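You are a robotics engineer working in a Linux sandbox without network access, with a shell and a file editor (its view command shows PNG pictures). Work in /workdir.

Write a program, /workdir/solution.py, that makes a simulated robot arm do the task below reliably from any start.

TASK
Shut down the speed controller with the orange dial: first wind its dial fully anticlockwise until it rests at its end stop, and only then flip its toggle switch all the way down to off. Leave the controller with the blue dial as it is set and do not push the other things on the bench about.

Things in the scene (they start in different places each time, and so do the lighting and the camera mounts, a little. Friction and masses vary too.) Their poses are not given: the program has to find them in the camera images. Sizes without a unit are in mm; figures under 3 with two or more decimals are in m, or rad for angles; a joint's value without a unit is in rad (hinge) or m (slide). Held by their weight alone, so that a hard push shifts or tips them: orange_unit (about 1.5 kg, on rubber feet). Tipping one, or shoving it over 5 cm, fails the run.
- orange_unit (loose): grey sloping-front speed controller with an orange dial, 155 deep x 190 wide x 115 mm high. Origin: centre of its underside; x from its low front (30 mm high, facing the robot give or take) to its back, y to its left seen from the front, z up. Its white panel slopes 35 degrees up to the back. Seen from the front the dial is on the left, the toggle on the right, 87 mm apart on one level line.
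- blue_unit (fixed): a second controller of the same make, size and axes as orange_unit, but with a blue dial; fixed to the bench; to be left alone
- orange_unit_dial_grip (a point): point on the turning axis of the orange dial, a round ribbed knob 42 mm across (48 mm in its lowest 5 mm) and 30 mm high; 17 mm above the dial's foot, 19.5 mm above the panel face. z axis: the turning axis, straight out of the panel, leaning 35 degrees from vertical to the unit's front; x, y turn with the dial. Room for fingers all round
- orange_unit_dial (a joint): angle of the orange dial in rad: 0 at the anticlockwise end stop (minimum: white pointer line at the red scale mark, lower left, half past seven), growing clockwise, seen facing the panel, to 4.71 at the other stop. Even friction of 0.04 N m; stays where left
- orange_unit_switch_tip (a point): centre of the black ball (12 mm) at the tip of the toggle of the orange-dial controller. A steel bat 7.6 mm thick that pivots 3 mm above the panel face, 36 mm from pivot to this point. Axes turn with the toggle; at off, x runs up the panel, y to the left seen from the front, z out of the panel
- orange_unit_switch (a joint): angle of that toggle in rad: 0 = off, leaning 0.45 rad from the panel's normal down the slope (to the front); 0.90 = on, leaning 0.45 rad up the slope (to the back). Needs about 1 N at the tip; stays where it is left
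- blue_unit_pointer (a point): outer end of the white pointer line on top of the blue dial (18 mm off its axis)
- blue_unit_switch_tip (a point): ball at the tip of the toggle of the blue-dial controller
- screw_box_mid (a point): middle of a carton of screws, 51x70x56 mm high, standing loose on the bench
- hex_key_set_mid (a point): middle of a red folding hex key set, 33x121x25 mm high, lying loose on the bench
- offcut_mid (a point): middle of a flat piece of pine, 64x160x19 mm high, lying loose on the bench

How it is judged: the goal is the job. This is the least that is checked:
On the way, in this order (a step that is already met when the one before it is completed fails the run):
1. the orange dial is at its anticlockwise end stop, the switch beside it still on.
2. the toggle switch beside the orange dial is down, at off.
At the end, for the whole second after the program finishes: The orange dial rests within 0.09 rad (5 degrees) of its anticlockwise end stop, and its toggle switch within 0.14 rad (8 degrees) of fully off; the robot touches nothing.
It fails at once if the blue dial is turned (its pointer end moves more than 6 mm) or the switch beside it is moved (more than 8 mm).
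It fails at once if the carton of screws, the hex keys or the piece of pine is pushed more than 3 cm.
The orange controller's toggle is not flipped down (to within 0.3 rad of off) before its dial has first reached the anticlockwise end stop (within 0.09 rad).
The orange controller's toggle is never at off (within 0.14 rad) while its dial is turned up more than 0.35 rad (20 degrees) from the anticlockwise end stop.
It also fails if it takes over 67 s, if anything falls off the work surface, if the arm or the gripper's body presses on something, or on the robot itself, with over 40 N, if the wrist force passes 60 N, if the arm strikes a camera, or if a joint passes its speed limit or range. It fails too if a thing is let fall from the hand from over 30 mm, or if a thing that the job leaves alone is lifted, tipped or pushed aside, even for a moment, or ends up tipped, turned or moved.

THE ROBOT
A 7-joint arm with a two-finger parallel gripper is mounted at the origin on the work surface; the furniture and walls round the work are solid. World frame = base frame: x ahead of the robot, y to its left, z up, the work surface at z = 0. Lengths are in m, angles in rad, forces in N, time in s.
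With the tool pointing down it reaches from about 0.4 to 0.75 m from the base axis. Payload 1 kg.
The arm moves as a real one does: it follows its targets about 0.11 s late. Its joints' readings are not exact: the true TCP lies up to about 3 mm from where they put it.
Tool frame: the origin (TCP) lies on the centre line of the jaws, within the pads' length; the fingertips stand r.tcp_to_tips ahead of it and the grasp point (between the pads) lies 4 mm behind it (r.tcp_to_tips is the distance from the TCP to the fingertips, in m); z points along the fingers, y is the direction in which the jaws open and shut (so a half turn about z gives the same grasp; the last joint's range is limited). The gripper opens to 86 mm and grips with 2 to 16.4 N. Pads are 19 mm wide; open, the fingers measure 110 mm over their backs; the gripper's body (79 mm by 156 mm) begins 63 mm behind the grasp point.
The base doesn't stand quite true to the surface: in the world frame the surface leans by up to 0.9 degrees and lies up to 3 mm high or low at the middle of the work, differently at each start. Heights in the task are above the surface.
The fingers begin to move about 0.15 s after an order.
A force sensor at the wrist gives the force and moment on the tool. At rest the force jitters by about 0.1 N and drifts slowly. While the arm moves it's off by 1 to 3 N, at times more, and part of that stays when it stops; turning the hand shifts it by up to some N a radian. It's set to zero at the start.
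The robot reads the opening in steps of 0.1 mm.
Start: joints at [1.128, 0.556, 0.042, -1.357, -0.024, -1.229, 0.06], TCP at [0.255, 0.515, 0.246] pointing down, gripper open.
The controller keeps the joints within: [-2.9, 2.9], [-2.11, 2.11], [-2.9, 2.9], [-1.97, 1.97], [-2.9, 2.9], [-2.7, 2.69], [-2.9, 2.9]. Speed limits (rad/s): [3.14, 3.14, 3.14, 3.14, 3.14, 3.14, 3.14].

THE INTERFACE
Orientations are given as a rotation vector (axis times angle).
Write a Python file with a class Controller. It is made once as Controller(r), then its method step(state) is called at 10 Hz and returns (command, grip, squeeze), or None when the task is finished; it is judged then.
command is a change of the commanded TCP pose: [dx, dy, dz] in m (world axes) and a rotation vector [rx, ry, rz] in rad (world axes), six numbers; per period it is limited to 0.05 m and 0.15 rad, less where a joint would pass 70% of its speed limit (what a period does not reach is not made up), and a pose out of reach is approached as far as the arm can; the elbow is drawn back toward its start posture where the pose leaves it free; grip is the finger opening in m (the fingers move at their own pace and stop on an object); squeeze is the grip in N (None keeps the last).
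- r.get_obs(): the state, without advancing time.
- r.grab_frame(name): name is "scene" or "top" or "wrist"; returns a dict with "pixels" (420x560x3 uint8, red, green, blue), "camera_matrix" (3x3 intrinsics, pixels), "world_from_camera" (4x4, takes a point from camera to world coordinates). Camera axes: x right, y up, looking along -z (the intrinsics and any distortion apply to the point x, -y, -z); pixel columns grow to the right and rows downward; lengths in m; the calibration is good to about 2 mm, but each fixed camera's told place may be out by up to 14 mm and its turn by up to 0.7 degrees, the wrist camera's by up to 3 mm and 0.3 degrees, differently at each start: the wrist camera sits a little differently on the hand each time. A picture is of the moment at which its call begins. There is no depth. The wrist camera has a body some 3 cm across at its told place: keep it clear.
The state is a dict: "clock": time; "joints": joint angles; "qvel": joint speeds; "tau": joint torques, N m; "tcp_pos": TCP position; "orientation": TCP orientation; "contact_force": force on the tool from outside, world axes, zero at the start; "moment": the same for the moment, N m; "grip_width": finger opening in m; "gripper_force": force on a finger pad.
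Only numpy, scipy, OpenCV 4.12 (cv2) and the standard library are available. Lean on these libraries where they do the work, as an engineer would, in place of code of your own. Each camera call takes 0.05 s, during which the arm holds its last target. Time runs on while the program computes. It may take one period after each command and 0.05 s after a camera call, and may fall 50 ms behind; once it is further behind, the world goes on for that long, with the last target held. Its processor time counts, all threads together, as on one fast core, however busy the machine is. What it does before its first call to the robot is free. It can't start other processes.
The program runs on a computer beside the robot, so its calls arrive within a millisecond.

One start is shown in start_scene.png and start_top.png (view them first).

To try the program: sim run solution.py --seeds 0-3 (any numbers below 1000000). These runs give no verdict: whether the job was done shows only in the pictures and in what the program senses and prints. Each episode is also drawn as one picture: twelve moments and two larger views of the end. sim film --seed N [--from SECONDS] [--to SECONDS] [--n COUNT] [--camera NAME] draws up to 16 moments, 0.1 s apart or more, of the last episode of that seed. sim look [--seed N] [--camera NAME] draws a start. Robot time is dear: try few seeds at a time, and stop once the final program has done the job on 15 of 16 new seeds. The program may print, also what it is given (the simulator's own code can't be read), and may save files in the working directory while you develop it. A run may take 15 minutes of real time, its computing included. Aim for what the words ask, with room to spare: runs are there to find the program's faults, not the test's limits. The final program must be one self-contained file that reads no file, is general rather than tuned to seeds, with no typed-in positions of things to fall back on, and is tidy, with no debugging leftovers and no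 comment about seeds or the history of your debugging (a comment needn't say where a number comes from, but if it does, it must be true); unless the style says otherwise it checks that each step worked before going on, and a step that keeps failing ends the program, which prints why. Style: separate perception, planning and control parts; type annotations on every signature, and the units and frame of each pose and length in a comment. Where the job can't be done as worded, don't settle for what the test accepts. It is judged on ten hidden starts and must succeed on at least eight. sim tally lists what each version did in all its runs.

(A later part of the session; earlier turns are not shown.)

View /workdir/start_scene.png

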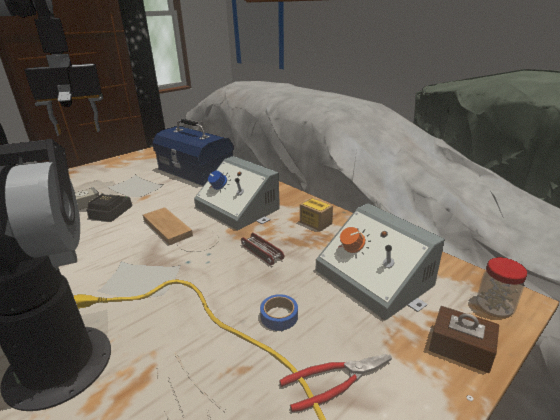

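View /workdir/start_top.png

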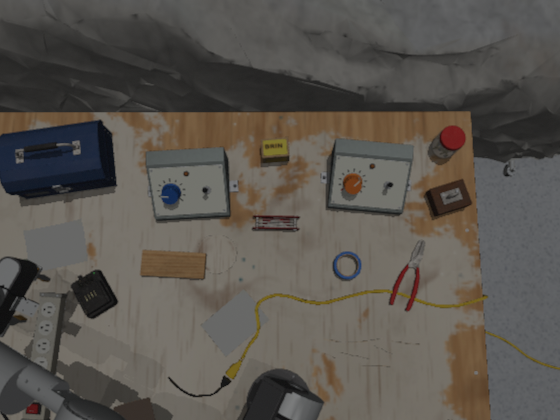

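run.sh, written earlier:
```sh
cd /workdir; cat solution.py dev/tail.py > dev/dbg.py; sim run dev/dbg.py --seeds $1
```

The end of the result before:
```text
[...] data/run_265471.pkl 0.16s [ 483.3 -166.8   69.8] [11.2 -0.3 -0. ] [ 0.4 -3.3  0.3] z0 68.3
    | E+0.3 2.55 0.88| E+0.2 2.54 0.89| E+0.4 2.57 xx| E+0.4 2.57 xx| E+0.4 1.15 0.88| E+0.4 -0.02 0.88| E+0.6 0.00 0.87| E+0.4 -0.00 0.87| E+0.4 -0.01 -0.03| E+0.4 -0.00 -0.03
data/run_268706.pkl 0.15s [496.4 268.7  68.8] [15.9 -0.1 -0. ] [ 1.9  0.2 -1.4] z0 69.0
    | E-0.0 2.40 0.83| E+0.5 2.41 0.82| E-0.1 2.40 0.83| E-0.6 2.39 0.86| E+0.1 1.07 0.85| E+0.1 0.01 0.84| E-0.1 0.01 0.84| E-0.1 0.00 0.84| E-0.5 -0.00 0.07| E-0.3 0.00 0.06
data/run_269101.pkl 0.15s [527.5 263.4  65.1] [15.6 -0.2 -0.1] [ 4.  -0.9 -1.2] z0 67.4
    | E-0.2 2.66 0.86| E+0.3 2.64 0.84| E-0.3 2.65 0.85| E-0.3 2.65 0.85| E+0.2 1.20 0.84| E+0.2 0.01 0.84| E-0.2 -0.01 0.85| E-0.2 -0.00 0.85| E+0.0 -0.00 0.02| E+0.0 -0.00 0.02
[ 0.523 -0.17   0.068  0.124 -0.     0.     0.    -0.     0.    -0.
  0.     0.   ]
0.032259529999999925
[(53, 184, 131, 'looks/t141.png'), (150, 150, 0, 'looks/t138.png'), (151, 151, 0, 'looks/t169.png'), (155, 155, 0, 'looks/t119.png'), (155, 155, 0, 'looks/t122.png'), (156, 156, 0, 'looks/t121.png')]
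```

```bash
cd /workdir; sh dev/run.sh 151-151; cat solution.py dev/tail.py > dev/fault.py; cat >> dev/fault.py <<'E'

_n={'d':0,'t':0}
_ch=Arm.check_holding
def _bad(s,w):
    k='d' if w>.03 else 't';_n[k]+=1
    if _n[k]==(15 if k=='d' else 1): raise StepFailed('injected')
    _ch(s,w)
Arm.check_holding=_bad
E
sim run dev/fault.py --seeds 111-111; sed -n '1,95p;255,395p' solution.py
```

```bash
cd /workdir; sed -n '475,760p' solution.py
```

```text
seed 151: ran (37.85 s)
  peaks (forces smoothed over 0.04 s; joint_speed as a share of its limit): {'wrist_N': 6.2, 'joint_speed': 0.4}
  printed:
        fit [ 0.5219 -0.1711  0.07  ] [ 7.14 -0.3  -0.04] [1.  0.4 0.7] rms 0.32 [True, True, True]
        slide [-0.   0.3] 0.8    dial_angle 2.354
        slide [-0.5  0.2] 0.0    dial_angle 1.059
        slide [-0.5  0.2] -0.3    dial_angle -0.001
        slide [-0.7 -2. ] 0.3    dial_angle 0.007
        slide [-0.9 -2. ] 0.3    toggle_angle 0.89
        slide [-0.8 -2. ] 0.3    toggle_angle 0.04
        slide [-0.9 -1.9] 0.4    dial_angle 0.002
    Done: the dial is at its end stop and the switch is off.
        id 231689 max|q| [1.13 0.75 0.25 1.79 0.8  1.23 1.79] Fdial 4.6 Ftog 6.2 give 5.3
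seed 151 drawn, picture: /workdir/pics/film_40_151.png
1 run
seed 111: ran (43.1 s)
  peaks (forces smoothed over 0.04 s; joint_speed as a share of its limit): {'wrist_N': 5.5, 'joint_speed': 0.57}
  printed:
        fit [0.5006 0.231  0.0689] [ 6.35 -0.02 -0.01] [0.1 1.7 0.1] rms 0.26 [True, True, True]
        slide [-0.   0.2] -0.0    dial_angle 1.911
    Trouble in winding the dial: injected
        slide [-0.1 -0.2] -0.0    dial_angle 1.374
        slide [-0.2 -1. ] 0.3    dial_angle 0.016
        slide [-1.1  1.2] 0.4    dial_angle 0.009
        slide [-0.9  1. ] 0.2    toggle_angle 0.87
    Trouble in flipping the toggle: injected
        slide [-0.8  1.3] 0.2    toggle_angle 0.87
        slide [-1.   1.5] 0.2    toggle_angle 0.04
        slide [-0.9  1.5] 0.2    dial_angle 0.008
    Done: the dial is at its end stop and the switch is off.
        id 282788 max|q| [1.13 0.87 0.41 1.85 0.65 1.23 1.04] Fdial 3.4 Ftog 6.2 give 3.3
seed 111 drawn, picture: /workdir/pics/film_41_111.png
1 run
"""Shut down the speed controller with the orange dial: dial to its end stop, then switch off.

The top camera finds the orange dial; the wrist camera then measures the unit from several sides.
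Square to the panel the arm's wrist would be too near its base, so the hand leans up the slope and
winds the dial in short strokes about the dial's axis. A light grip slips at the end stop. The
toggle is pinched by its ball and led along its arc. Both results are checked with the camera.

Lengths are in m, angles in rad, forces in N, times in s. Frames:
  world  the robot's base frame, z up
  panel  origin where the dial's axis meets the panel face; x up the slope, y to the left seen
         from the front, z out of the panel
  tool   origin at the TCP; z along the fingers, y along the jaws' travel, wrist camera towards +x
"""
from __future__ import annotations

from dataclasses import dataclass, replace
from itertools import cycle
from typing import Any, Callable, Generator, Optional

import cv2
import numpy as np
from scipy.optimize import least_squares, minimize_scalar
from scipy.spatial.transform import Rotation

Array = np.ndarray
Command = tuple[Array, float, float]  # TCP step (world; m, rad), opening (m), squeeze (N)
Motion = Generator[Command, None, Any]

# The controller unit.
PANEL_SLOPE = np.radians(35.0)
PANEL_TOP_EDGE = 0.065  # m, panel x of the white plate's upper edge
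PANEL_SIDES = (-0.130, 0.045)  # m, panel y of that edge's ends
DIAL_HEIGHT = 0.082  # m, of the dial's middle above the unit's feet
DIAL_TOP = 0.0325  # m, panel z
DIAL_MIDDLE = np.array([0.0, 0.0, DIAL_TOP / 2])  # m, panel frame
DIAL_DIAMETER = 0.042  # m
# (radius, panel z) in m of the circles that make the dial's outline; its edges are rounded.
DIAL_RIMS = ((0.0235, 0.0025), (0.0235, 0.005), (0.021, 0.029), (0.0195, DIAL_TOP))
DIAL_RANGE = 4.71  # rad, clockwise from the end stop
POINTER_AT_STOP = np.radians(135.0)  # about panel z, from panel x
TOGGLE_PIVOT = np.array([0.0, -0.087, 0.003])  # m, panel frame
TOGGLE_LENGTH = 0.036  # m
TOGGLE_ON = 0.90  # rad; off is 0
BALL_DIAMETER = 0.012  # m

# The robot.
PERIOD = 0.1  # s
WRIST_TO_TCP = 0.30  # m, along tool z
FULL_OPENING = 0.086  # m


class StepFailed(Exception):
    """A step of the job did not work; the message says why."""


@dataclass(frozen=True)
class Pose:
    """A frame: its origin (m) and orientation in the world frame."""

    position: Array
    rotation: Rotation

    def to_world(self, points: Array) -> Array:
        """Take points (m) from this frame to the world frame."""
        return self.position + points @ self.rotation.as_matrix().T

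    def shifted(self, shift: Array) -> Pose:
        """The same frame moved by `shift` (m, world axes)."""
        return Pose(self.position + shift, self.rotation)


def ball_in_panel(toggle_angle: float) -> Array:
    """Centre of the toggle's ball (m, panel frame)."""
    lean = toggle_angle - TOGGLE_ON / 2
    return TOGGLE_PIVOT + TOGGLE_LENGTH * np.array([np.sin(lean), 0.0, np.cos(lean)])


def panel_rotation(yaw: float) -> Rotation:
    """Orientation (world) of the panel of a unit that stands level, turned by `yaw` about z."""
    return Rotation.from_euler("ZY", [yaw, -PANEL_SLOPE])


def panel_from_dial(dial: Array, yaw: float) -> Pose:
    """Panel frame (world) of a level unit that has its dial's middle at `dial` (m, world)."""
    rotation = panel_rotation(yaw)
    return Pose(dial - rotation.apply(DIAL_MIDDLE), rotation)


def bearing(point: Array) -> float:
    """Direction (rad about world z) from the robot's base to a world point."""
    return float(np.arctan2(point[1], point[0]))


# ------------------------------------------------------------------------------------ perception



class UnitTracker:
    """Fits the panel's pose and the wrist camera's mounting error to wrist views; reads the controls."""

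    # Standard deviations: of the bench's lean (rad), the camera's place (m) and its turn (rad).
    LEAN_SD, MOUNT_SD = 0.007, np.array([0.0015] * 3 + [0.002] * 3)
    HEIGHT_SD = 0.004  # m, of the bench's height under the unit
    SLIDE_SD = np.array([0.005, 0.005, 0.02])  # of the unit's sliding: world x, y (m), yaw (rad)
    EDGE_SD = 0.004  # rad, of the direction in which the panel's edge is seen to run
    OUTLINE_SD = 2.0  # pixels
    MAX_MISFIT = 1.5  # standard deviations, median

    def __init__(self, overview: View, rough_dial: Array) -> None:
        """Start from a view of the whole unit; `rough_dial` (m, world) says about where its dial is."""
        outline = find_dial(overview, panel_from_dial(rough_dial, bearing(rough_dial)), 0.05)
        dial = rough_dial_position(overview, outline)
        yaws = bearing(dial) + np.radians(np.arange(-70, 71))
        places = np.array([panel_from_dial(dial, yaw).to_world(ball_in_panel(TOGGLE_ON)) for yaw in yaws])
        ball = find_ball(overview, places, 0.014)
        if ball is None:
            raise StepFailed("no toggle is to be seen beside the orange dial")
        yaw = yaws[np.linalg.norm(overview.project(places) - ball, axis=1).argmin()]
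        # Panel origin (m, world), yaw, lean about world x and y, camera mounting error.
        self._estimate = np.concatenate([panel_from_dial(dial, yaw).position, [yaw], np.zeros(8)])
        self._survey: list[Sighting] = []
        self.survey(overview)

    @property
    def panel(self) -> Pose:
        """The panel frame in the world frame."""
        return self._panel_of(self._estimate)

    def survey(self, view: View) -> None:
        """Refine everything with another view of the still untouched unit."""
        self._survey.append(self._sight(view))

        def height_error(estimate: Array) -> float:
            return (self._panel_of(estimate).to_world(DIAL_MIDDLE)[2] - DIAL_HEIGHT) / self.HEIGHT_SD

        def residuals(estimate: Array) -> Array:
            misfits = [self._misfits(estimate, sighting) for sighting in self._survey]
            priors = [[height_error(estimate)], estimate[4:6] / self.LEAN_SD, estimate[6:] / self.MOUNT_SD]
            return np.concatenate(misfits + priors)

        self._estimate = self._solve(residuals, self._estimate)
        if abs(height_error(self._estimate)) > 3.5:
            raise StepFailed("the pictures put the dial at the wrong height above the bench")

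    def refresh(self, view: View) -> None:
        """Follow any sliding of the unit on the bench."""
        sighting, known = self._sight(view), self._estimate
        free = [0, 1] if sighting.edge is None else [0, 1, 3]

        def slid(slide: Array) -> Array:
            estimate = known.copy()
            estimate[free] += slide
            return estimate

        def residuals(slide: Array) -> Array:
            return np.concatenate([self._misfits(slid(slide), sighting), slide / self.SLIDE_SD[:len(free)]])

        self._estimate = slid(self._solve(residuals, np.zeros(len(free))))

    def dial_angle(self, view: View) -> float:
        """The dial's angle clockwise from its end stop, from the direction of its white line."""
        radius = 0.016  # m: the part of the dial's top that is searched
        x, y = np.meshgrid(*[np.linspace(-radius, radius, 97)] * 2)
        top = np.dstack([x, y, np.full_like(x, DIAL_TOP)])
        face = self._corrected(view).sample(self.panel.to_world(top))
        saturation = cv2.cvtColor(cv2.GaussianBlur(face, (5, 5), 1.0), cv2.COLOR_RGB2HSV)[..., 1]
        disc = np.hypot(x, y) < radius
        pale = disc & (saturation < 0.55 * np.median(saturation[disc]))
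        count, labels, stats, _ = cv2.connectedComponentsWithStats(pale.astype(np.uint8))
        if count < 2:
            raise StepFailed("the dial's pointer is not to be seen")
        line = top[labels == 1 + stats[1:, cv2.CC_STAT_AREA].argmax(), :2]
        spread, axes = np.linalg.eigh(np.cov(line.T))
        if spread[1] < 5 * spread[0] or spread[1] < 0.002**2:
            raise StepFailed("the mark on the dial does not look like its pointer")
        along = axes[:, 1] * np.sign(axes[:, 1] @ line.mean(axis=0))
        dead_zone = (2 * np.pi - DIAL_RANGE) / 2
        angle = POINTER_AT_STOP - np.arctan2(along[1], along[0])
        return float((angle + dead_zone) % (2 * np.pi) - dead_zone)

    def toggle_angle(self, view: View) -> float:
        """The toggle's angle from off, from where its ball is seen."""
        view = self._corrected(view)
        angles = np.linspace(-0.2, TOGGLE_ON + 0.2, 131)
        places = self.panel.to_world(np.array([ball_in_panel(angle) for angle in angles]))
        ball = find_ball(view, places, 0.007)
        if ball is None:
            raise StepFailed("the toggle's ball is not to be seen")
        return float(angles[np.linalg.norm(view.project(places) - ball, axis=1).argmin()])

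    @staticmethod
    def _panel_of(estimate: Array) -> Pose:
        lean = Rotation.from_rotvec([*estimate[4:6], 0.0])
        return Pose(estimate[:3], lean * panel_rotation(estimate[3]))

    def _corrected(self, view: View) -> View:
        return view.remounted(self._estimate[6:])

    def _sight(self, view: View) -> Sighting:
        corrected = self._corrected(view)
        outline = find_dial(corrected, self.panel, 0.025)
        return Sighting(view, outline_reach(outline), find_top_edge(corrected, self.panel))

    def _misfits(self, estimate: Array, sighting: Sighting) -> Array:
        """How far `estimate` is from what was seen, in standard deviations."""
        panel, view = self._panel_of(estimate), sighting.view.remounted(estimate[6:])
        outline = outline_reach(view.project(panel.to_world(DIAL_RIM_POINTS))) - sighting.outline
        if sighting.edge is None:
            return outline / self.OUTLINE_SD
        skew = view.camera.rotation.apply(sighting.edge) @ panel.rotation.apply([0.0, 1.0, 0.0])
        return np.append(outline / self.OUTLINE_SD, skew / self.EDGE_SD)

    def _solve(self, residuals: Callable[[Array], Array], guess: Array) -> Array:
        fit = least_squares(residuals, guess, loss="soft_l1", x_scale=0.002, ftol=1e-4, max_nfev=40)
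        if np.median(np.abs(fit.fun)) > self.MAX_MISFIT:
            raise StepFailed("the pictures do not fit the shape of the controller")
        return fit.x


# -------------------------------------------------------------------------------------- planning

class Planner:
    """TCP poses (world frame) for looking at the unit and for working its dial and toggle.

    A `turn` is the hand's angle about the dial's axis, clockwise from leaning straight up the slope.
    """

    DIAL_LEAN = np.radians(30.0)  # of the fingers from the dial's axis, about the jaws' travel
    DIAL_PINCH = np.array([0.0, 0.0, 0.024])  # m, panel frame: fingertips clear the dial's skirt
    PINCH_TO_TIPS = 0.007  # m: how far behind the fingertips things are held
    CLEARANCE = 0.03  # m of withdrawal that takes the fingertips clear of the dial or the ball
    MAX_STROKE = np.radians(95.0)
    MID_STROKE_RANGE = np.radians([-25.0, 35.0])  # the hand swings little beyond the unit's side
    DIAL_OVERTRAVEL = 0.15  # rad, taken up by the grip slipping at the end stop
    TOGGLE_OVERTRAVEL = 0.15  # rad, likewise
```

```text
    def _unbiased(self, count: int) -> Array:
        return np.mean(self._readings[-count:] - np.array(self._turns[-count:]) @ self._offset, axis=0)


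class Arm:
    """Smooth, force-guarded TCP motions and finger moves; a Motion yields a command each period."""

    SPEED, TURN_RATE = 0.2, 0.9  # m/s and rad/s, mean over a move
    FORCE_LIMIT = 12.0  # N
    RAW_FORCE_LIMIT = 25.0  # N, while the sensor's offset is not yet known
    MAX_MISS = 0.02  # m from a move's goal
    TRIM = 0.6  # share of a move's miss that the next motion makes up; the rest may be joint friction
    # While holding, the hand gives way by GIVE (m per N and period) to force over GIVE_ABOVE (N),
    # by up to MAX_GIVE (m) along each axis.
    GIVE, GIVE_ABOVE, MAX_GIVE = 0.0002, 0.7, 0.007

    def __init__(self, state: dict[str, Any]) -> None:
        self.sense = ForceSense()
        self.observe(state)
        self._target = self.pose  # where the commands so far are reckoned to put the TCP
        self._given = np.zeros(3)  # m, world axes: how far the hand has given way
        self._opening, self._squeeze = FULL_OPENING, 3.0  # m, N
        self._holding = False

    def observe(self, state: dict[str, Any]) -> None:
        self.pose = Pose(np.array(state["tcp_pos"]), Rotation.from_rotvec(state["orientation"]))
        self.width = float(state["grip_width"])
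        self.clock = float(state["clock"])
        self.sense.record(self.pose.rotation, np.array(state["contact_force"]))

    def step_to(self, pose: Pose, force_limit: float = FORCE_LIMIT) -> Command:
        """The command that takes the target to `pose`, plus what the hand has given way."""
        force = self.sense.force()
        strength = np.linalg.norm(force)
        if strength > force_limit:
            raise StepFailed(f"the hand met with {strength:.0f} N")
        if not self._holding:
            self._given = 0.8 * self._given
        elif strength > self.GIVE_ABOVE:
            give = self.GIVE * force * (1 - self.GIVE_ABOVE / strength)
            self._given = np.clip(self._given + give, -self.MAX_GIVE, self.MAX_GIVE)
        pose = pose.shifted(self._given)
        step = np.concatenate([pose.position - self._target.position,
                               (pose.rotation * self._target.rotation.inv()).as_rotvec()])
        self._target = pose
        return step, self._opening, self._squeeze

    def follow(self, path: Callable[[float], Pose], duration: float, force_limit: float = FORCE_LIMIT) -> Motion:
        """Go along path(0) .. path(1), easing in and out."""
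        count = int(np.ceil(max(duration, 0.6) / PERIOD))
        for phase in np.arange(1, count + 1) / count:
            yield self.step_to(path((1 - np.cos(np.pi * phase)) / 2), force_limit)

    def move(self, goal: Pose, speed: float = SPEED, force_limit: float = FORCE_LIMIT) -> Motion:
        """Go to `goal` and settle, swinging round the base rather than cutting in towards it."""
        start, self._given = self._target, np.zeros(3)
        swing = bearing(goal.position) - bearing(start.position)
        turn = (goal.rotation * start.rotation.inv()).as_rotvec()
        unswung_goal = Rotation.from_euler("z", -swing).apply(goal.position)

        def path(share: float) -> Pose:
            position = start.position + share * (unswung_goal - start.position)
            return Pose(Rotation.from_euler("z", share * swing).apply(position),
                        Rotation.from_rotvec(share * turn) * start.rotation)

        duration = np.hypot(np.linalg.norm(goal.position - start.position) / speed,
                            np.linalg.norm(turn) / self.TURN_RATE)
        yield from self.follow(path, duration, force_limit)
        yield from self.wait(0.4)
        miss = self.pose.position - goal.position
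        if np.linalg.norm(miss) > self.MAX_MISS:
            self._target = self.pose
            raise StepFailed("the arm did not reach its goal")
        twist = (self.pose.rotation * goal.rotation.inv()).as_rotvec()
        self._target = Pose(goal.position + self.TRIM * miss, Rotation.from_rotvec(self.TRIM * twist) * goal.rotation)

    def wait(self, duration: float) -> Motion:
        for _ in range(round(duration / PERIOD)):
            yield np.zeros(6), self._opening, self._squeeze

    def open(self, opening: float) -> None:
        """Order the fingers to `opening` (m); they move during the motion that follows."""
        self._opening, self._holding = opening, False

    def close(self, squeeze: float) -> None:
        """Order the fingers to grip with `squeeze` (N); they move during the motion that follows."""
        self._opening, self._squeeze, self._holding = 0.0, squeeze, True

    def check_holding(self, width: float) -> None:
        """Fail unless the fingers have stopped on something `width` (m) across."""
        if abs(self.width - width) > 0.003:
            raise StepFailed(f"the fingers stand {self.width * 1000:.0f} mm apart, not {width * 1000:.0f} mm")


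class Controller:
    """Runs the job step by step, checking each step and trying it again if it fails."""

    ATTEMPTS, MAX_STROKES = 3, 6
    LAST_RETRY = 52.0  # s on the clock
    FINGER_TIME = 0.6  # s for the fingers to open or close
    APPROACH_SPEED = 0.05  # m/s
    RUN_UP, RUN_UP_RATE = 0.135, 0.15  # rad, rad/s
    WIND_RATE, WIND_ACCELERATION = 0.38, 0.5  # rad/s, rad/s^2
    DIAL_OPENING, DIAL_SQUEEZE, MAX_DIAL_SQUEEZE = 0.064, 3.5, 8.0  # m, N, N
    TOGGLE_OPENING, TOGGLE_SQUEEZE = 0.036, 3.0  # m, N
    DIAL_TOLERANCE, TOGGLE_TOLERANCE = 0.06, 0.09  # rad, on the camera's readings

    def __init__(self, r: Any) -> None:
        self._robot = r
        self._plan = Planner(r.tcp_to_tips)
        self._arm = Arm(r.get_obs())
        self._rough_dial: Array  # m, world
        self._unit: UnitTracker
        self._overview_spins = cycle((0.0, 0.5, -0.5))  # rad: each attempt looks from another side
        self._dial_squeeze = self.DIAL_SQUEEZE
        self._job = self._run()

    def step(self, state: dict[str, Any]) -> Optional[Command]:
        self._arm.observe(state)
        return next(self._job, None)

    def _run(self) -> Motion:
        try:
            yield from self._attempt(self._spot, "finding the orange dial")
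            yield from self._attempt(self._survey, "measuring the controller")
            yield from self._attempt(self._wind_dial, "winding the dial")
            yield from self._attempt(self._flip_toggle, "flipping the toggle")
            self._check_dial()
            print("Done: the dial is at its end stop and the switch is off.")
        except StepFailed as failure:
            print(f"Stopped: {failure}")

    def _attempt(self, action: Callable[[], Motion], name: str) -> Motion:
        for _ in range(self.ATTEMPTS):
            try:
                yield from action()
                return
            except StepFailed as failure:
                print(f"Trouble in {name}: {failure}")
            yield from self._back_off()
            if self._arm.clock > self.LAST_RETRY:
                raise StepFailed(f"no time is left for {name} again")
        raise StepFailed(f"{name} failed {self.ATTEMPTS} times")

    def _back_off(self) -> Motion:
        """Let go, and draw the hand back along its fingers."""
        arm = self._arm
        arm.open(self.DIAL_OPENING)
        yield from arm.wait(self.FINGER_TIME)
        withdrawn = arm.pose.shifted(arm.pose.rotation.apply([0.0, 0.0, -0.05]))
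        yield from arm.move(withdrawn, 0.1, force_limit=np.inf)
        arm.sense.tare()

    def _look(self, camera: str = "wrist") -> View:
        return View.from_frame(self._robot.grab_frame(camera))

    def _spot(self) -> Motion:
        """Find the dial with the top camera, before the arm comes into its view."""
        yield from self._arm.wait(PERIOD)
        self._rough_dial = spot_dial(self._look("top"))

    def _survey(self) -> Motion:
        """Measure the unit from above and from both ends of the longest stroke."""
        arm, plan = self._arm, self._plan
        overview = plan.overview(self._rough_dial, next(self._overview_spins))
        yield from arm.move(overview, force_limit=arm.RAW_FORCE_LIMIT)
        self._unit = unit = UnitTracker(self._look(), self._rough_dial)
        for turn in reversed(plan.swing(unit.panel, plan.MAX_STROKE)):
            yield from arm.move(plan.dial_view(unit.panel, turn), force_limit=arm.RAW_FORCE_LIMIT)
            unit.survey(self._look())
        arm.sense.calibrate()
        arm.sense.tare()

    def _read_dial(self) -> float:
        """The dial's angle from its end stop (rad)."""
        view = self._look()
        self._unit.refresh(view)
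        return self._unit.dial_angle(view)

    def _check_dial(self) -> None:
        angle = self._read_dial()
        if abs(angle) > self.DIAL_TOLERANCE:
            raise StepFailed(f"the dial reads {angle:.2f} rad from its end stop")

    def _wind_dial(self) -> Motion:
        """Wind in strokes until the hand has gone on past the dial, which shows its end stop."""
        arm, plan = self._arm, self._plan
        angle = self._read_dial()
        panel, length = self._unit.panel, plan.stroke_length(angle)
        first, last = plan.swing(panel, length + self.RUN_UP)
        arm.open(self.DIAL_OPENING)
        yield from arm.move(plan.at_dial(panel, first, plan.CLEARANCE))
        yield from arm.move(plan.at_dial(panel, first), self.APPROACH_SPEED)
        for _ in range(self.MAX_STROKES):
            yield from self._stroke(panel, first, last)
            before, angle = angle, self._read_dial()
            if angle < self.DIAL_TOLERANCE and length > before + plan.DIAL_OVERTRAVEL / 2:
                break
            slipped = before - angle < 0.7 * min(length, before) - self.DIAL_TOLERANCE / 2
            if slipped:
                if self._dial_squeeze >= self.MAX_DIAL_SQUEEZE:
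                    raise StepFailed(f"the dial does not follow the hand; it reads {angle:.2f} rad")
                self._dial_squeeze = min(1.6 * self._dial_squeeze, self.MAX_DIAL_SQUEEZE)
            here, length = last, plan.stroke_length(angle)
            first, last = plan.swing(panel, length + self.RUN_UP)
            yield from arm.follow(lambda share: plan.at_dial(panel, here + share * (first - here)),
                                  abs(first - here) / arm.TURN_RATE)
            yield from arm.wait(0.4)
        else:
            raise StepFailed(f"the dial has not met its end stop after {self.MAX_STROKES} strokes")
        yield from arm.move(plan.at_dial(panel, last, plan.CLEARANCE), self.APPROACH_SPEED)
        arm.open(FULL_OPENING)
        yield from arm.move(plan.panel_view(panel))
        self._check_dial()

    def _stroke(self, panel: Pose, first: float, last: float) -> Motion:
        """Swing from turn `first` to `last` with the dial, and let go.

        The fingers close during a slow run-up: the joints stick as they start to move, and a hand
        that already held the dial then would tug at the unit.
        """
        arm, plan = self._arm, self._plan
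        arm.sense.tare()
        turn, rate = first, self.RUN_UP_RATE
        while turn > last:
            if first - turn > self.RUN_UP - self.RUN_UP_RATE * self.FINGER_TIME - 1e-6:
                arm.close(self._dial_squeeze)
            if first - turn > self.RUN_UP - 1e-6:
                arm.check_holding(DIAL_DIAMETER)
                braking = np.sqrt(2 * self.WIND_ACCELERATION * (turn - last))
                rate = min(rate + self.WIND_ACCELERATION * PERIOD, self.WIND_RATE, braking)
            turn = max(turn - rate * PERIOD, last)
            yield arm.step_to(plan.at_dial(panel, turn))
        arm.open(self.DIAL_OPENING)
        yield from arm.wait(self.FINGER_TIME)

    def _read_toggle(self) -> float:
        """The toggle's angle from off (rad)."""
        view = self._look()
        self._unit.refresh(view)
        return self._unit.toggle_angle(view)

    def _flip_toggle(self) -> Motion:
        """Lead the ball along its arc to just past off, and look at the result."""
        arm, plan = self._arm, self._plan
        arm.open(FULL_OPENING)
        yield from arm.move(plan.panel_view(self._unit.panel))
        start = self._read_toggle()
        panel, travel = self._unit.panel, start + plan.TOGGLE_OVERTRAVEL
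        arm.open(self.TOGGLE_OPENING)
        yield from arm.move(plan.at_toggle(panel, start, plan.CLEARANCE), 0.12)
        yield from arm.move(plan.at_toggle(panel, start), self.APPROACH_SPEED)
        arm.sense.tare()
        arm.close(self.TOGGLE_SQUEEZE)
        yield from arm.wait(self.FINGER_TIME)
        arm.check_holding(BALL_DIAMETER)
        yield from arm.follow(lambda share: plan.at_toggle(panel, start - share * travel), 2.0)
        yield from arm.wait(0.2)
        arm.open(self.TOGGLE_OPENING)
        yield from arm.wait(self.FINGER_TIME)
        yield from arm.move(plan.at_toggle(panel, 0.0, plan.CLEARANCE), self.APPROACH_SPEED)
        arm.open(FULL_OPENING)
        yield from arm.move(plan.panel_view(panel), 0.12)
        angle = self._read_toggle()
        if angle > self.TOGGLE_TOLERANCE:
            raise StepFailed(f"the toggle is still {angle:.2f} rad from off")
```

```bash
cd /workdir; python3 - <<'E'
s=open('solution.py').read()
def rep(a,b):
    global s
    assert s.count(a)==1,a
    s=s.replace(a,b)
rep("""Square to the panel the arm's wrist would be too near its base, so the hand leans up the slope and
winds""","""A hand square to the panel can put the wrist too near the base, so the hand leans up the slope and
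winds""")
rep("    APPROACH_SPEED = 0.05  # m/s\n","    HOVER_SPEED, APPROACH_SPEED = 0.12, 0.05  # m/s: just above the unit, and at its controls\n    TOGGLE_TIME = 2.0  # s for the toggle's arc\n")
rep("withdrawn, 0.1, force","withdrawn, self.HOVER_SPEED, force")
rep("plan.CLEARANCE), 0.12)","plan.CLEARANCE), self.HOVER_SPEED)")
rep("plan.panel_view(panel), 0.12)","plan.panel_view(panel), self.HOVER_SPEED)")
rep("share * travel), 2.0)","share * travel), self.TOGGLE_TIME)")
rep('''        """Swing from turn `first` to `last` with the dial, and let go.''','''        """Swing from turn `first` to `last` (rad) with the dial of `panel` (world), and let go.''')
open('solution.py','w').write(s)
E
awk 'length>120' solution.py; for r in 2000-2003 2004-2007; do sim run solution.py --seeds $r | grep -v printed; done
```

```text
seed 2000: ran (35.85 s)
  peaks (forces smoothed over 0.04 s; joint_speed as a share of its limit): {'wrist_N': 4.62, 'joint_speed': 0.38}
    Done: the dial is at its end stop and the switch is off.
seed 2001: ran (38.65 s)
  peaks (forces smoothed over 0.04 s; joint_speed as a share of its limit): {'wrist_N': 5.22, 'joint_speed': 0.39}
    Done: the dial is at its end stop and the switch is off.
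seed 2002: ran (37.35 s)
  peaks (forces smoothed over 0.04 s; joint_speed as a share of its limit): {'wrist_N': 7.66, 'joint_speed': 0.47}
    Done: the dial is at its end stop and the switch is off.
seed 2003: ran (39.35 s)
  peaks (forces smoothed over 0.04 s; joint_speed as a share of its limit): {'wrist_N': 5.24, 'joint_speed': 0.38}
    Done: the dial is at its end stop and the switch is off.
seed 2000 drawn, picture: /workdir/pics/film_45_2000.png
seed 2001 drawn, picture: /workdir/pics/film_45_2001.png
seed 2002 drawn, picture: /workdir/pics/film_45_2002.png
seed 2003 drawn, picture: /workdir/pics/film_45_2003.png
4 run
seed 2004: ran (37.85 s)
  peaks (forces smoothed over 0.04 s; joint_speed as a share of its limit): {'wrist_N': 5.45, 'joint_speed': 0.4}
    Done: the dial is at its end stop and the switch is off.
seed 2005: ran (35.15 s)
  peaks (forces smoothed over 0.04 s; joint_speed as a share of its limit): {'wrist_N': 7.03, 'joint_speed': 0.57}
    Done: the dial is at its end stop and the switch is off.
seed 2006: ran (37.65 s)
  peaks (forces smoothed over 0.04 s; joint_speed as a share of its limit): {'wrist_N': 6.38, 'joint_speed': 0.45}
    Done: the dial is at its end stop and the switch is off.
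seed 2007: ran (36.35 s)
  peaks (forces smoothed over 0.04 s; joint_speed as a share of its limit): {'wrist_N': 5.89, 'joint_speed': 0.38}
    Done: the dial is at its end stop and the switch is off.
seed 2004 drawn, picture: /workdir/pics/film_49_2004.png
seed 2005 drawn, picture: /workdir/pics/film_49_2005.png
seed 2006 drawn, picture: /workdir/pics/film_49_2006.png
seed 2007 drawn, picture: /workdir/pics/film_49_2007.png
4 run
```

```bash
cd /workdir; for r in 2008-2011 2012-2015; do sim run solution.py --seeds $r | grep -v -e printed -e drawn; done
for s in $(seq 2000 2015); do p=$(sim look --seed $s --camera top | awk '{print $2}'); mv $p looks/f$s.png; done
python3 - <<'E'
import cv2,glob,numpy as np
W=[];T=[]
for s in range(2000,2016):
    im=cv2.imread(glob.glob(f'pics/film_*_{s}.png')[0]);w=im[675:1025,170:560].copy();cv2.putText(w,str(s),(5,340),0,.8,(0,255,255),2);W.append(w)
    e=cv2.resize(im[675:1125,600:1200],(560,420),interpolation=cv2.INTER_AREA);b=cv2.imread(f'looks/f{s}.png')
    g=[cv2.equalizeHist(cv2.cvtColor(x,cv2.COLOR_BGR2GRAY)[100:310,100:520]) for x in (b,e)];T.append(np.dstack([g[0],g[0],g[1]]))
for n,I in (('m0',W),('m1',T)): cv2.imwrite(n+'.png',np.vstack([np.hstack(I[i:i+4]) for i in range(0,16,4)]))
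E
sim tally | tail -15
```

View /workdir/m0.png

View /workdir/m1.png

```text
seed 2008: ran (38.05 s)
  peaks (forces smoothed over 0.04 s; joint_speed as a share of its limit): {'wrist_N': 7.27, 'joint_speed': 0.56}
    Done: the dial is at its end stop and the switch is off.
seed 2009: ran (33.55 s)
  peaks (forces smoothed over 0.04 s; joint_speed as a share of its limit): {'wrist_N': 7.0, 'joint_speed': 0.54}
    Done: the dial is at its end stop and the switch is off.
seed 2010: ran (34.35 s)
  peaks (forces smoothed over 0.04 s; joint_speed as a share of its limit): {'wrist_N': 6.5, 'joint_speed': 0.49}
    Done: the dial is at its end stop and the switch is off.
seed 2011: ran (37.85 s)
  peaks (forces smoothed over 0.04 s; joint_speed as a share of its limit): {'wrist_N': 6.51, 'joint_speed': 0.46}
    Done: the dial is at its end stop and the switch is off.
4 run
seed 2012: ran (36.45 s)
  peaks (forces smoothed over 0.04 s; joint_speed as a share of its limit): {'wrist_N': 6.18, 'joint_speed': 0.5}
    Done: the dial is at its end stop and the switch is off.
seed 2013: ran (37.95 s)
  peaks (forces smoothed over 0.04 s; joint_speed as a share of its limit): {'wrist_N': 5.56, 'joint_speed': 0.37}
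    Done: the dial is at its end stop and the switch is off.
seed 2014: ran (37.75 s)
  peaks (forces smoothed over 0.04 s; joint_speed as a share of its limit): {'wrist_N': 6.61, 'joint_speed': 0.48}
    Done: the dial is at its end stop and the switch is off.
seed 2015: ran (40.45 s)
  peaks (forces smoothed over 0.04 s; joint_speed as a share of its limit): {'wrist_N': 6.44, 'joint_speed': 0.4}
    Done: the dial is at its end stop and the switch is off.
4 run
version 1, dev/probe.py: 1 runs, on seeds 0; peak wrist force 0 N, highest fall 0 mm, largest shift of a thing to be left alone 0 mm
version 2, dev/probe2.py: 1 runs, on seeds 0; peak wrist force 1 N, highest fall 0 mm, largest shift of a thing to be left alone 0 mm
version 3, dev/dump.py: 12 runs, on seeds 0-11; peak wrist force 1 N, highest fall 0 mm, largest shift of a thing to be left alone 0 mm
version 4, dev/dbg.py: 2 runs, on seeds 0-1; peak wrist force 10 N, highest fall 0 mm, largest shift of a thing to be left alone 0 mm
version 5, dev/dbg.py: 3 runs, on seeds 0-2; peak wrist force 7 N, highest fall 0 mm, largest shift of a thing to be left alone 0 mm
version 6, dev/dbg.py: 4 runs, on seeds 0-3; peak wrist force 7 N, highest fall 0 mm, largest shift of a thing to be left alone 0 mm
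version 7, dev/dbg.py: 8 runs, on seeds 0-7; peak wrist force 7 N, highest fall 0 mm, largest shift of a thing to be left alone 0 mm
version 8, dev/dbg.py: 7 runs, on seeds 101,110,116,138,151,154,162; peak wrist force 62 N, highest fall 0 mm, largest shift of a thing to be left alone 0 mm
version 9, dev/ov.py: 1 runs, on seeds 151; peak wrist force 1 N, highest fall 0 mm, largest shift of a thing to be left alone 0 mm
version 10, dev/dbg.py: 1 runs, on seeds 151; peak wrist force 6 N, highest fall 0 mm, largest shift of a thing to be left alone 0 mm
version 11, dev/fault.py: 1 runs, on seeds 111; peak wrist force 6 N, highest fall 0 mm, largest shift of a thing to be left alone 0 mm
version 12, solution.py as it stands: 16 runs, on seeds 2000-2015; peak wrist force 8 N, highest fall 0 mm, largest shift of a thing to be left alone 0 mm
```

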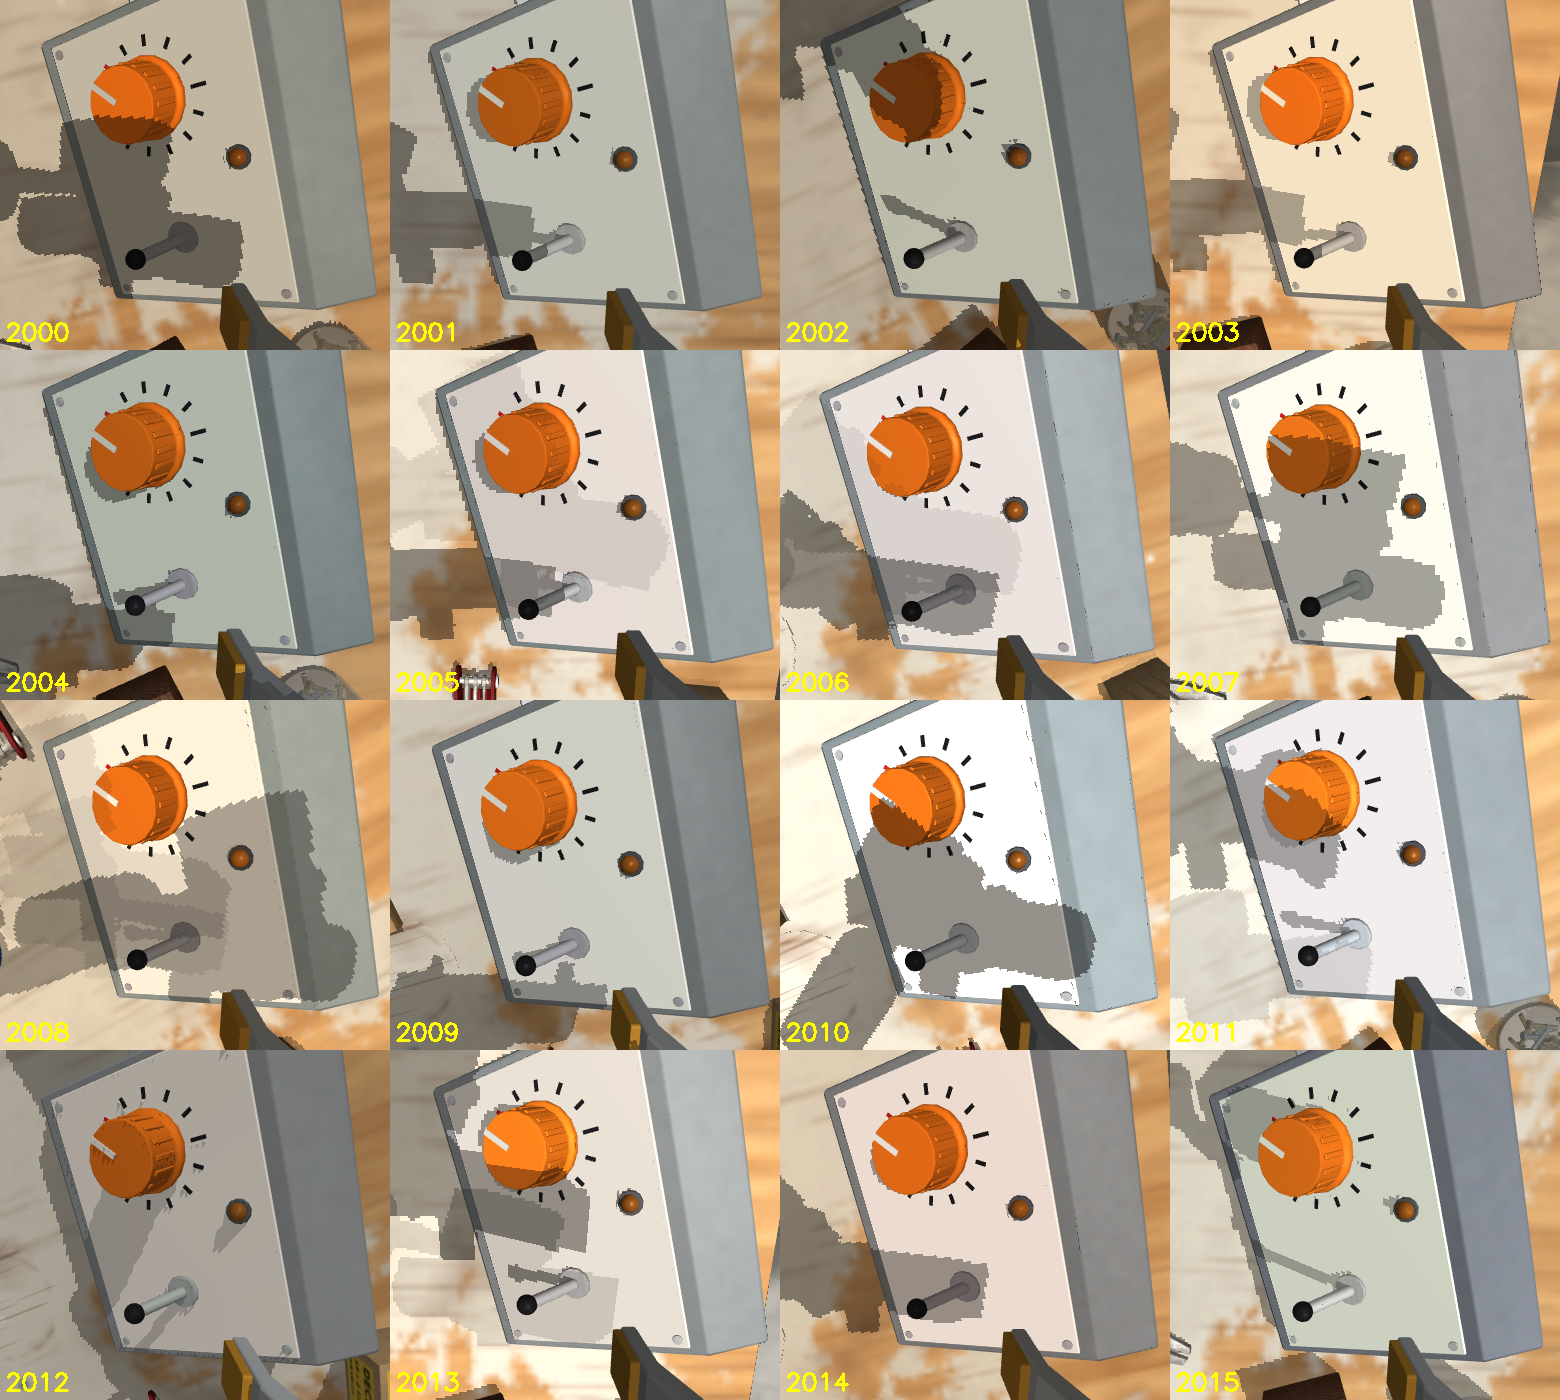

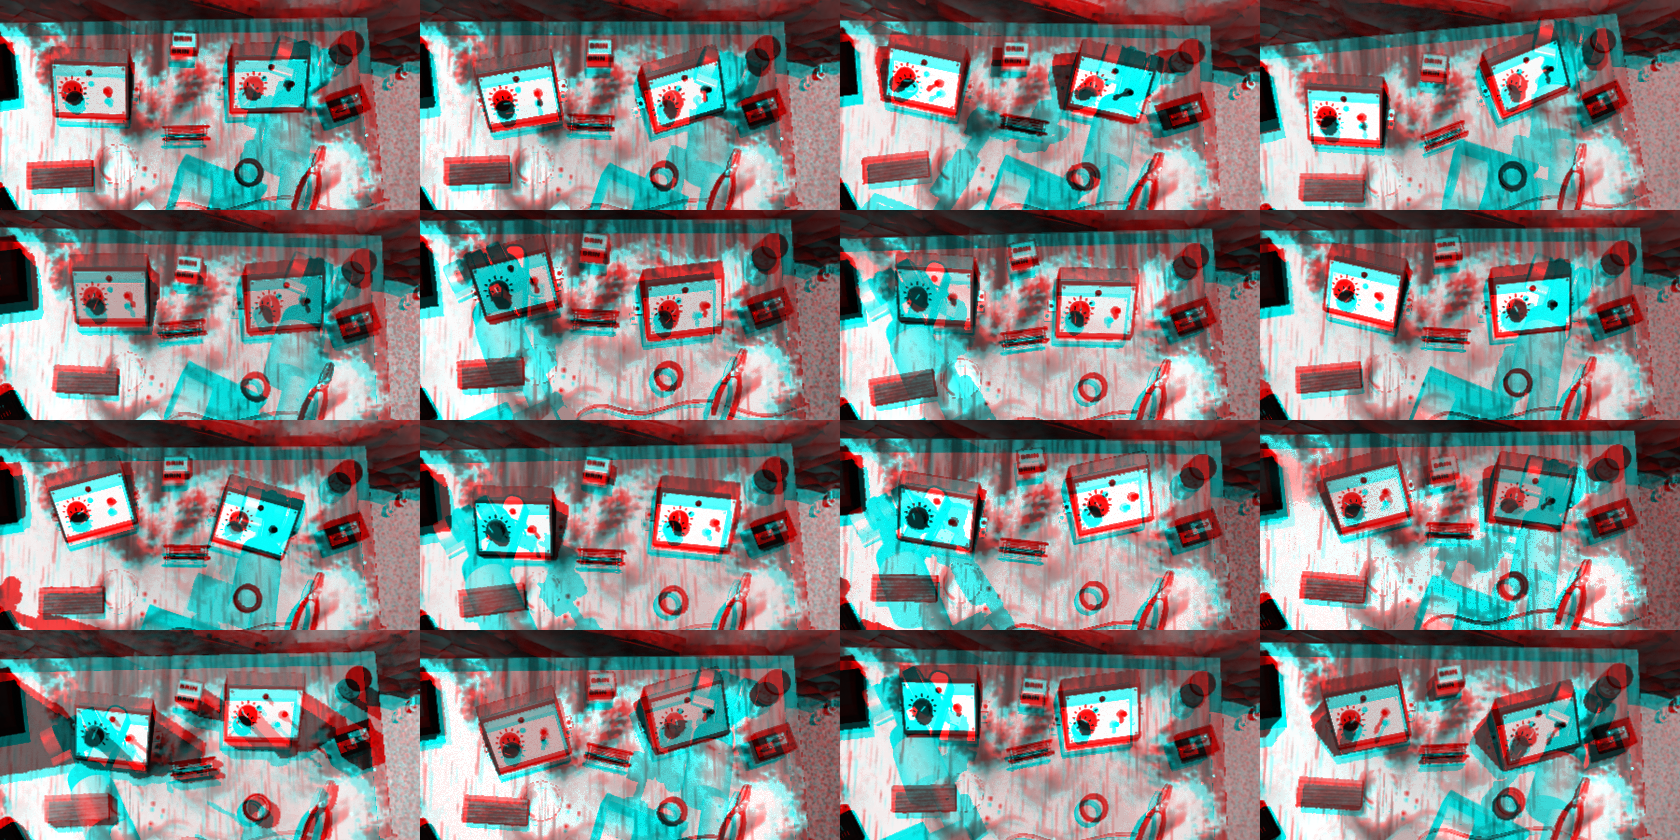

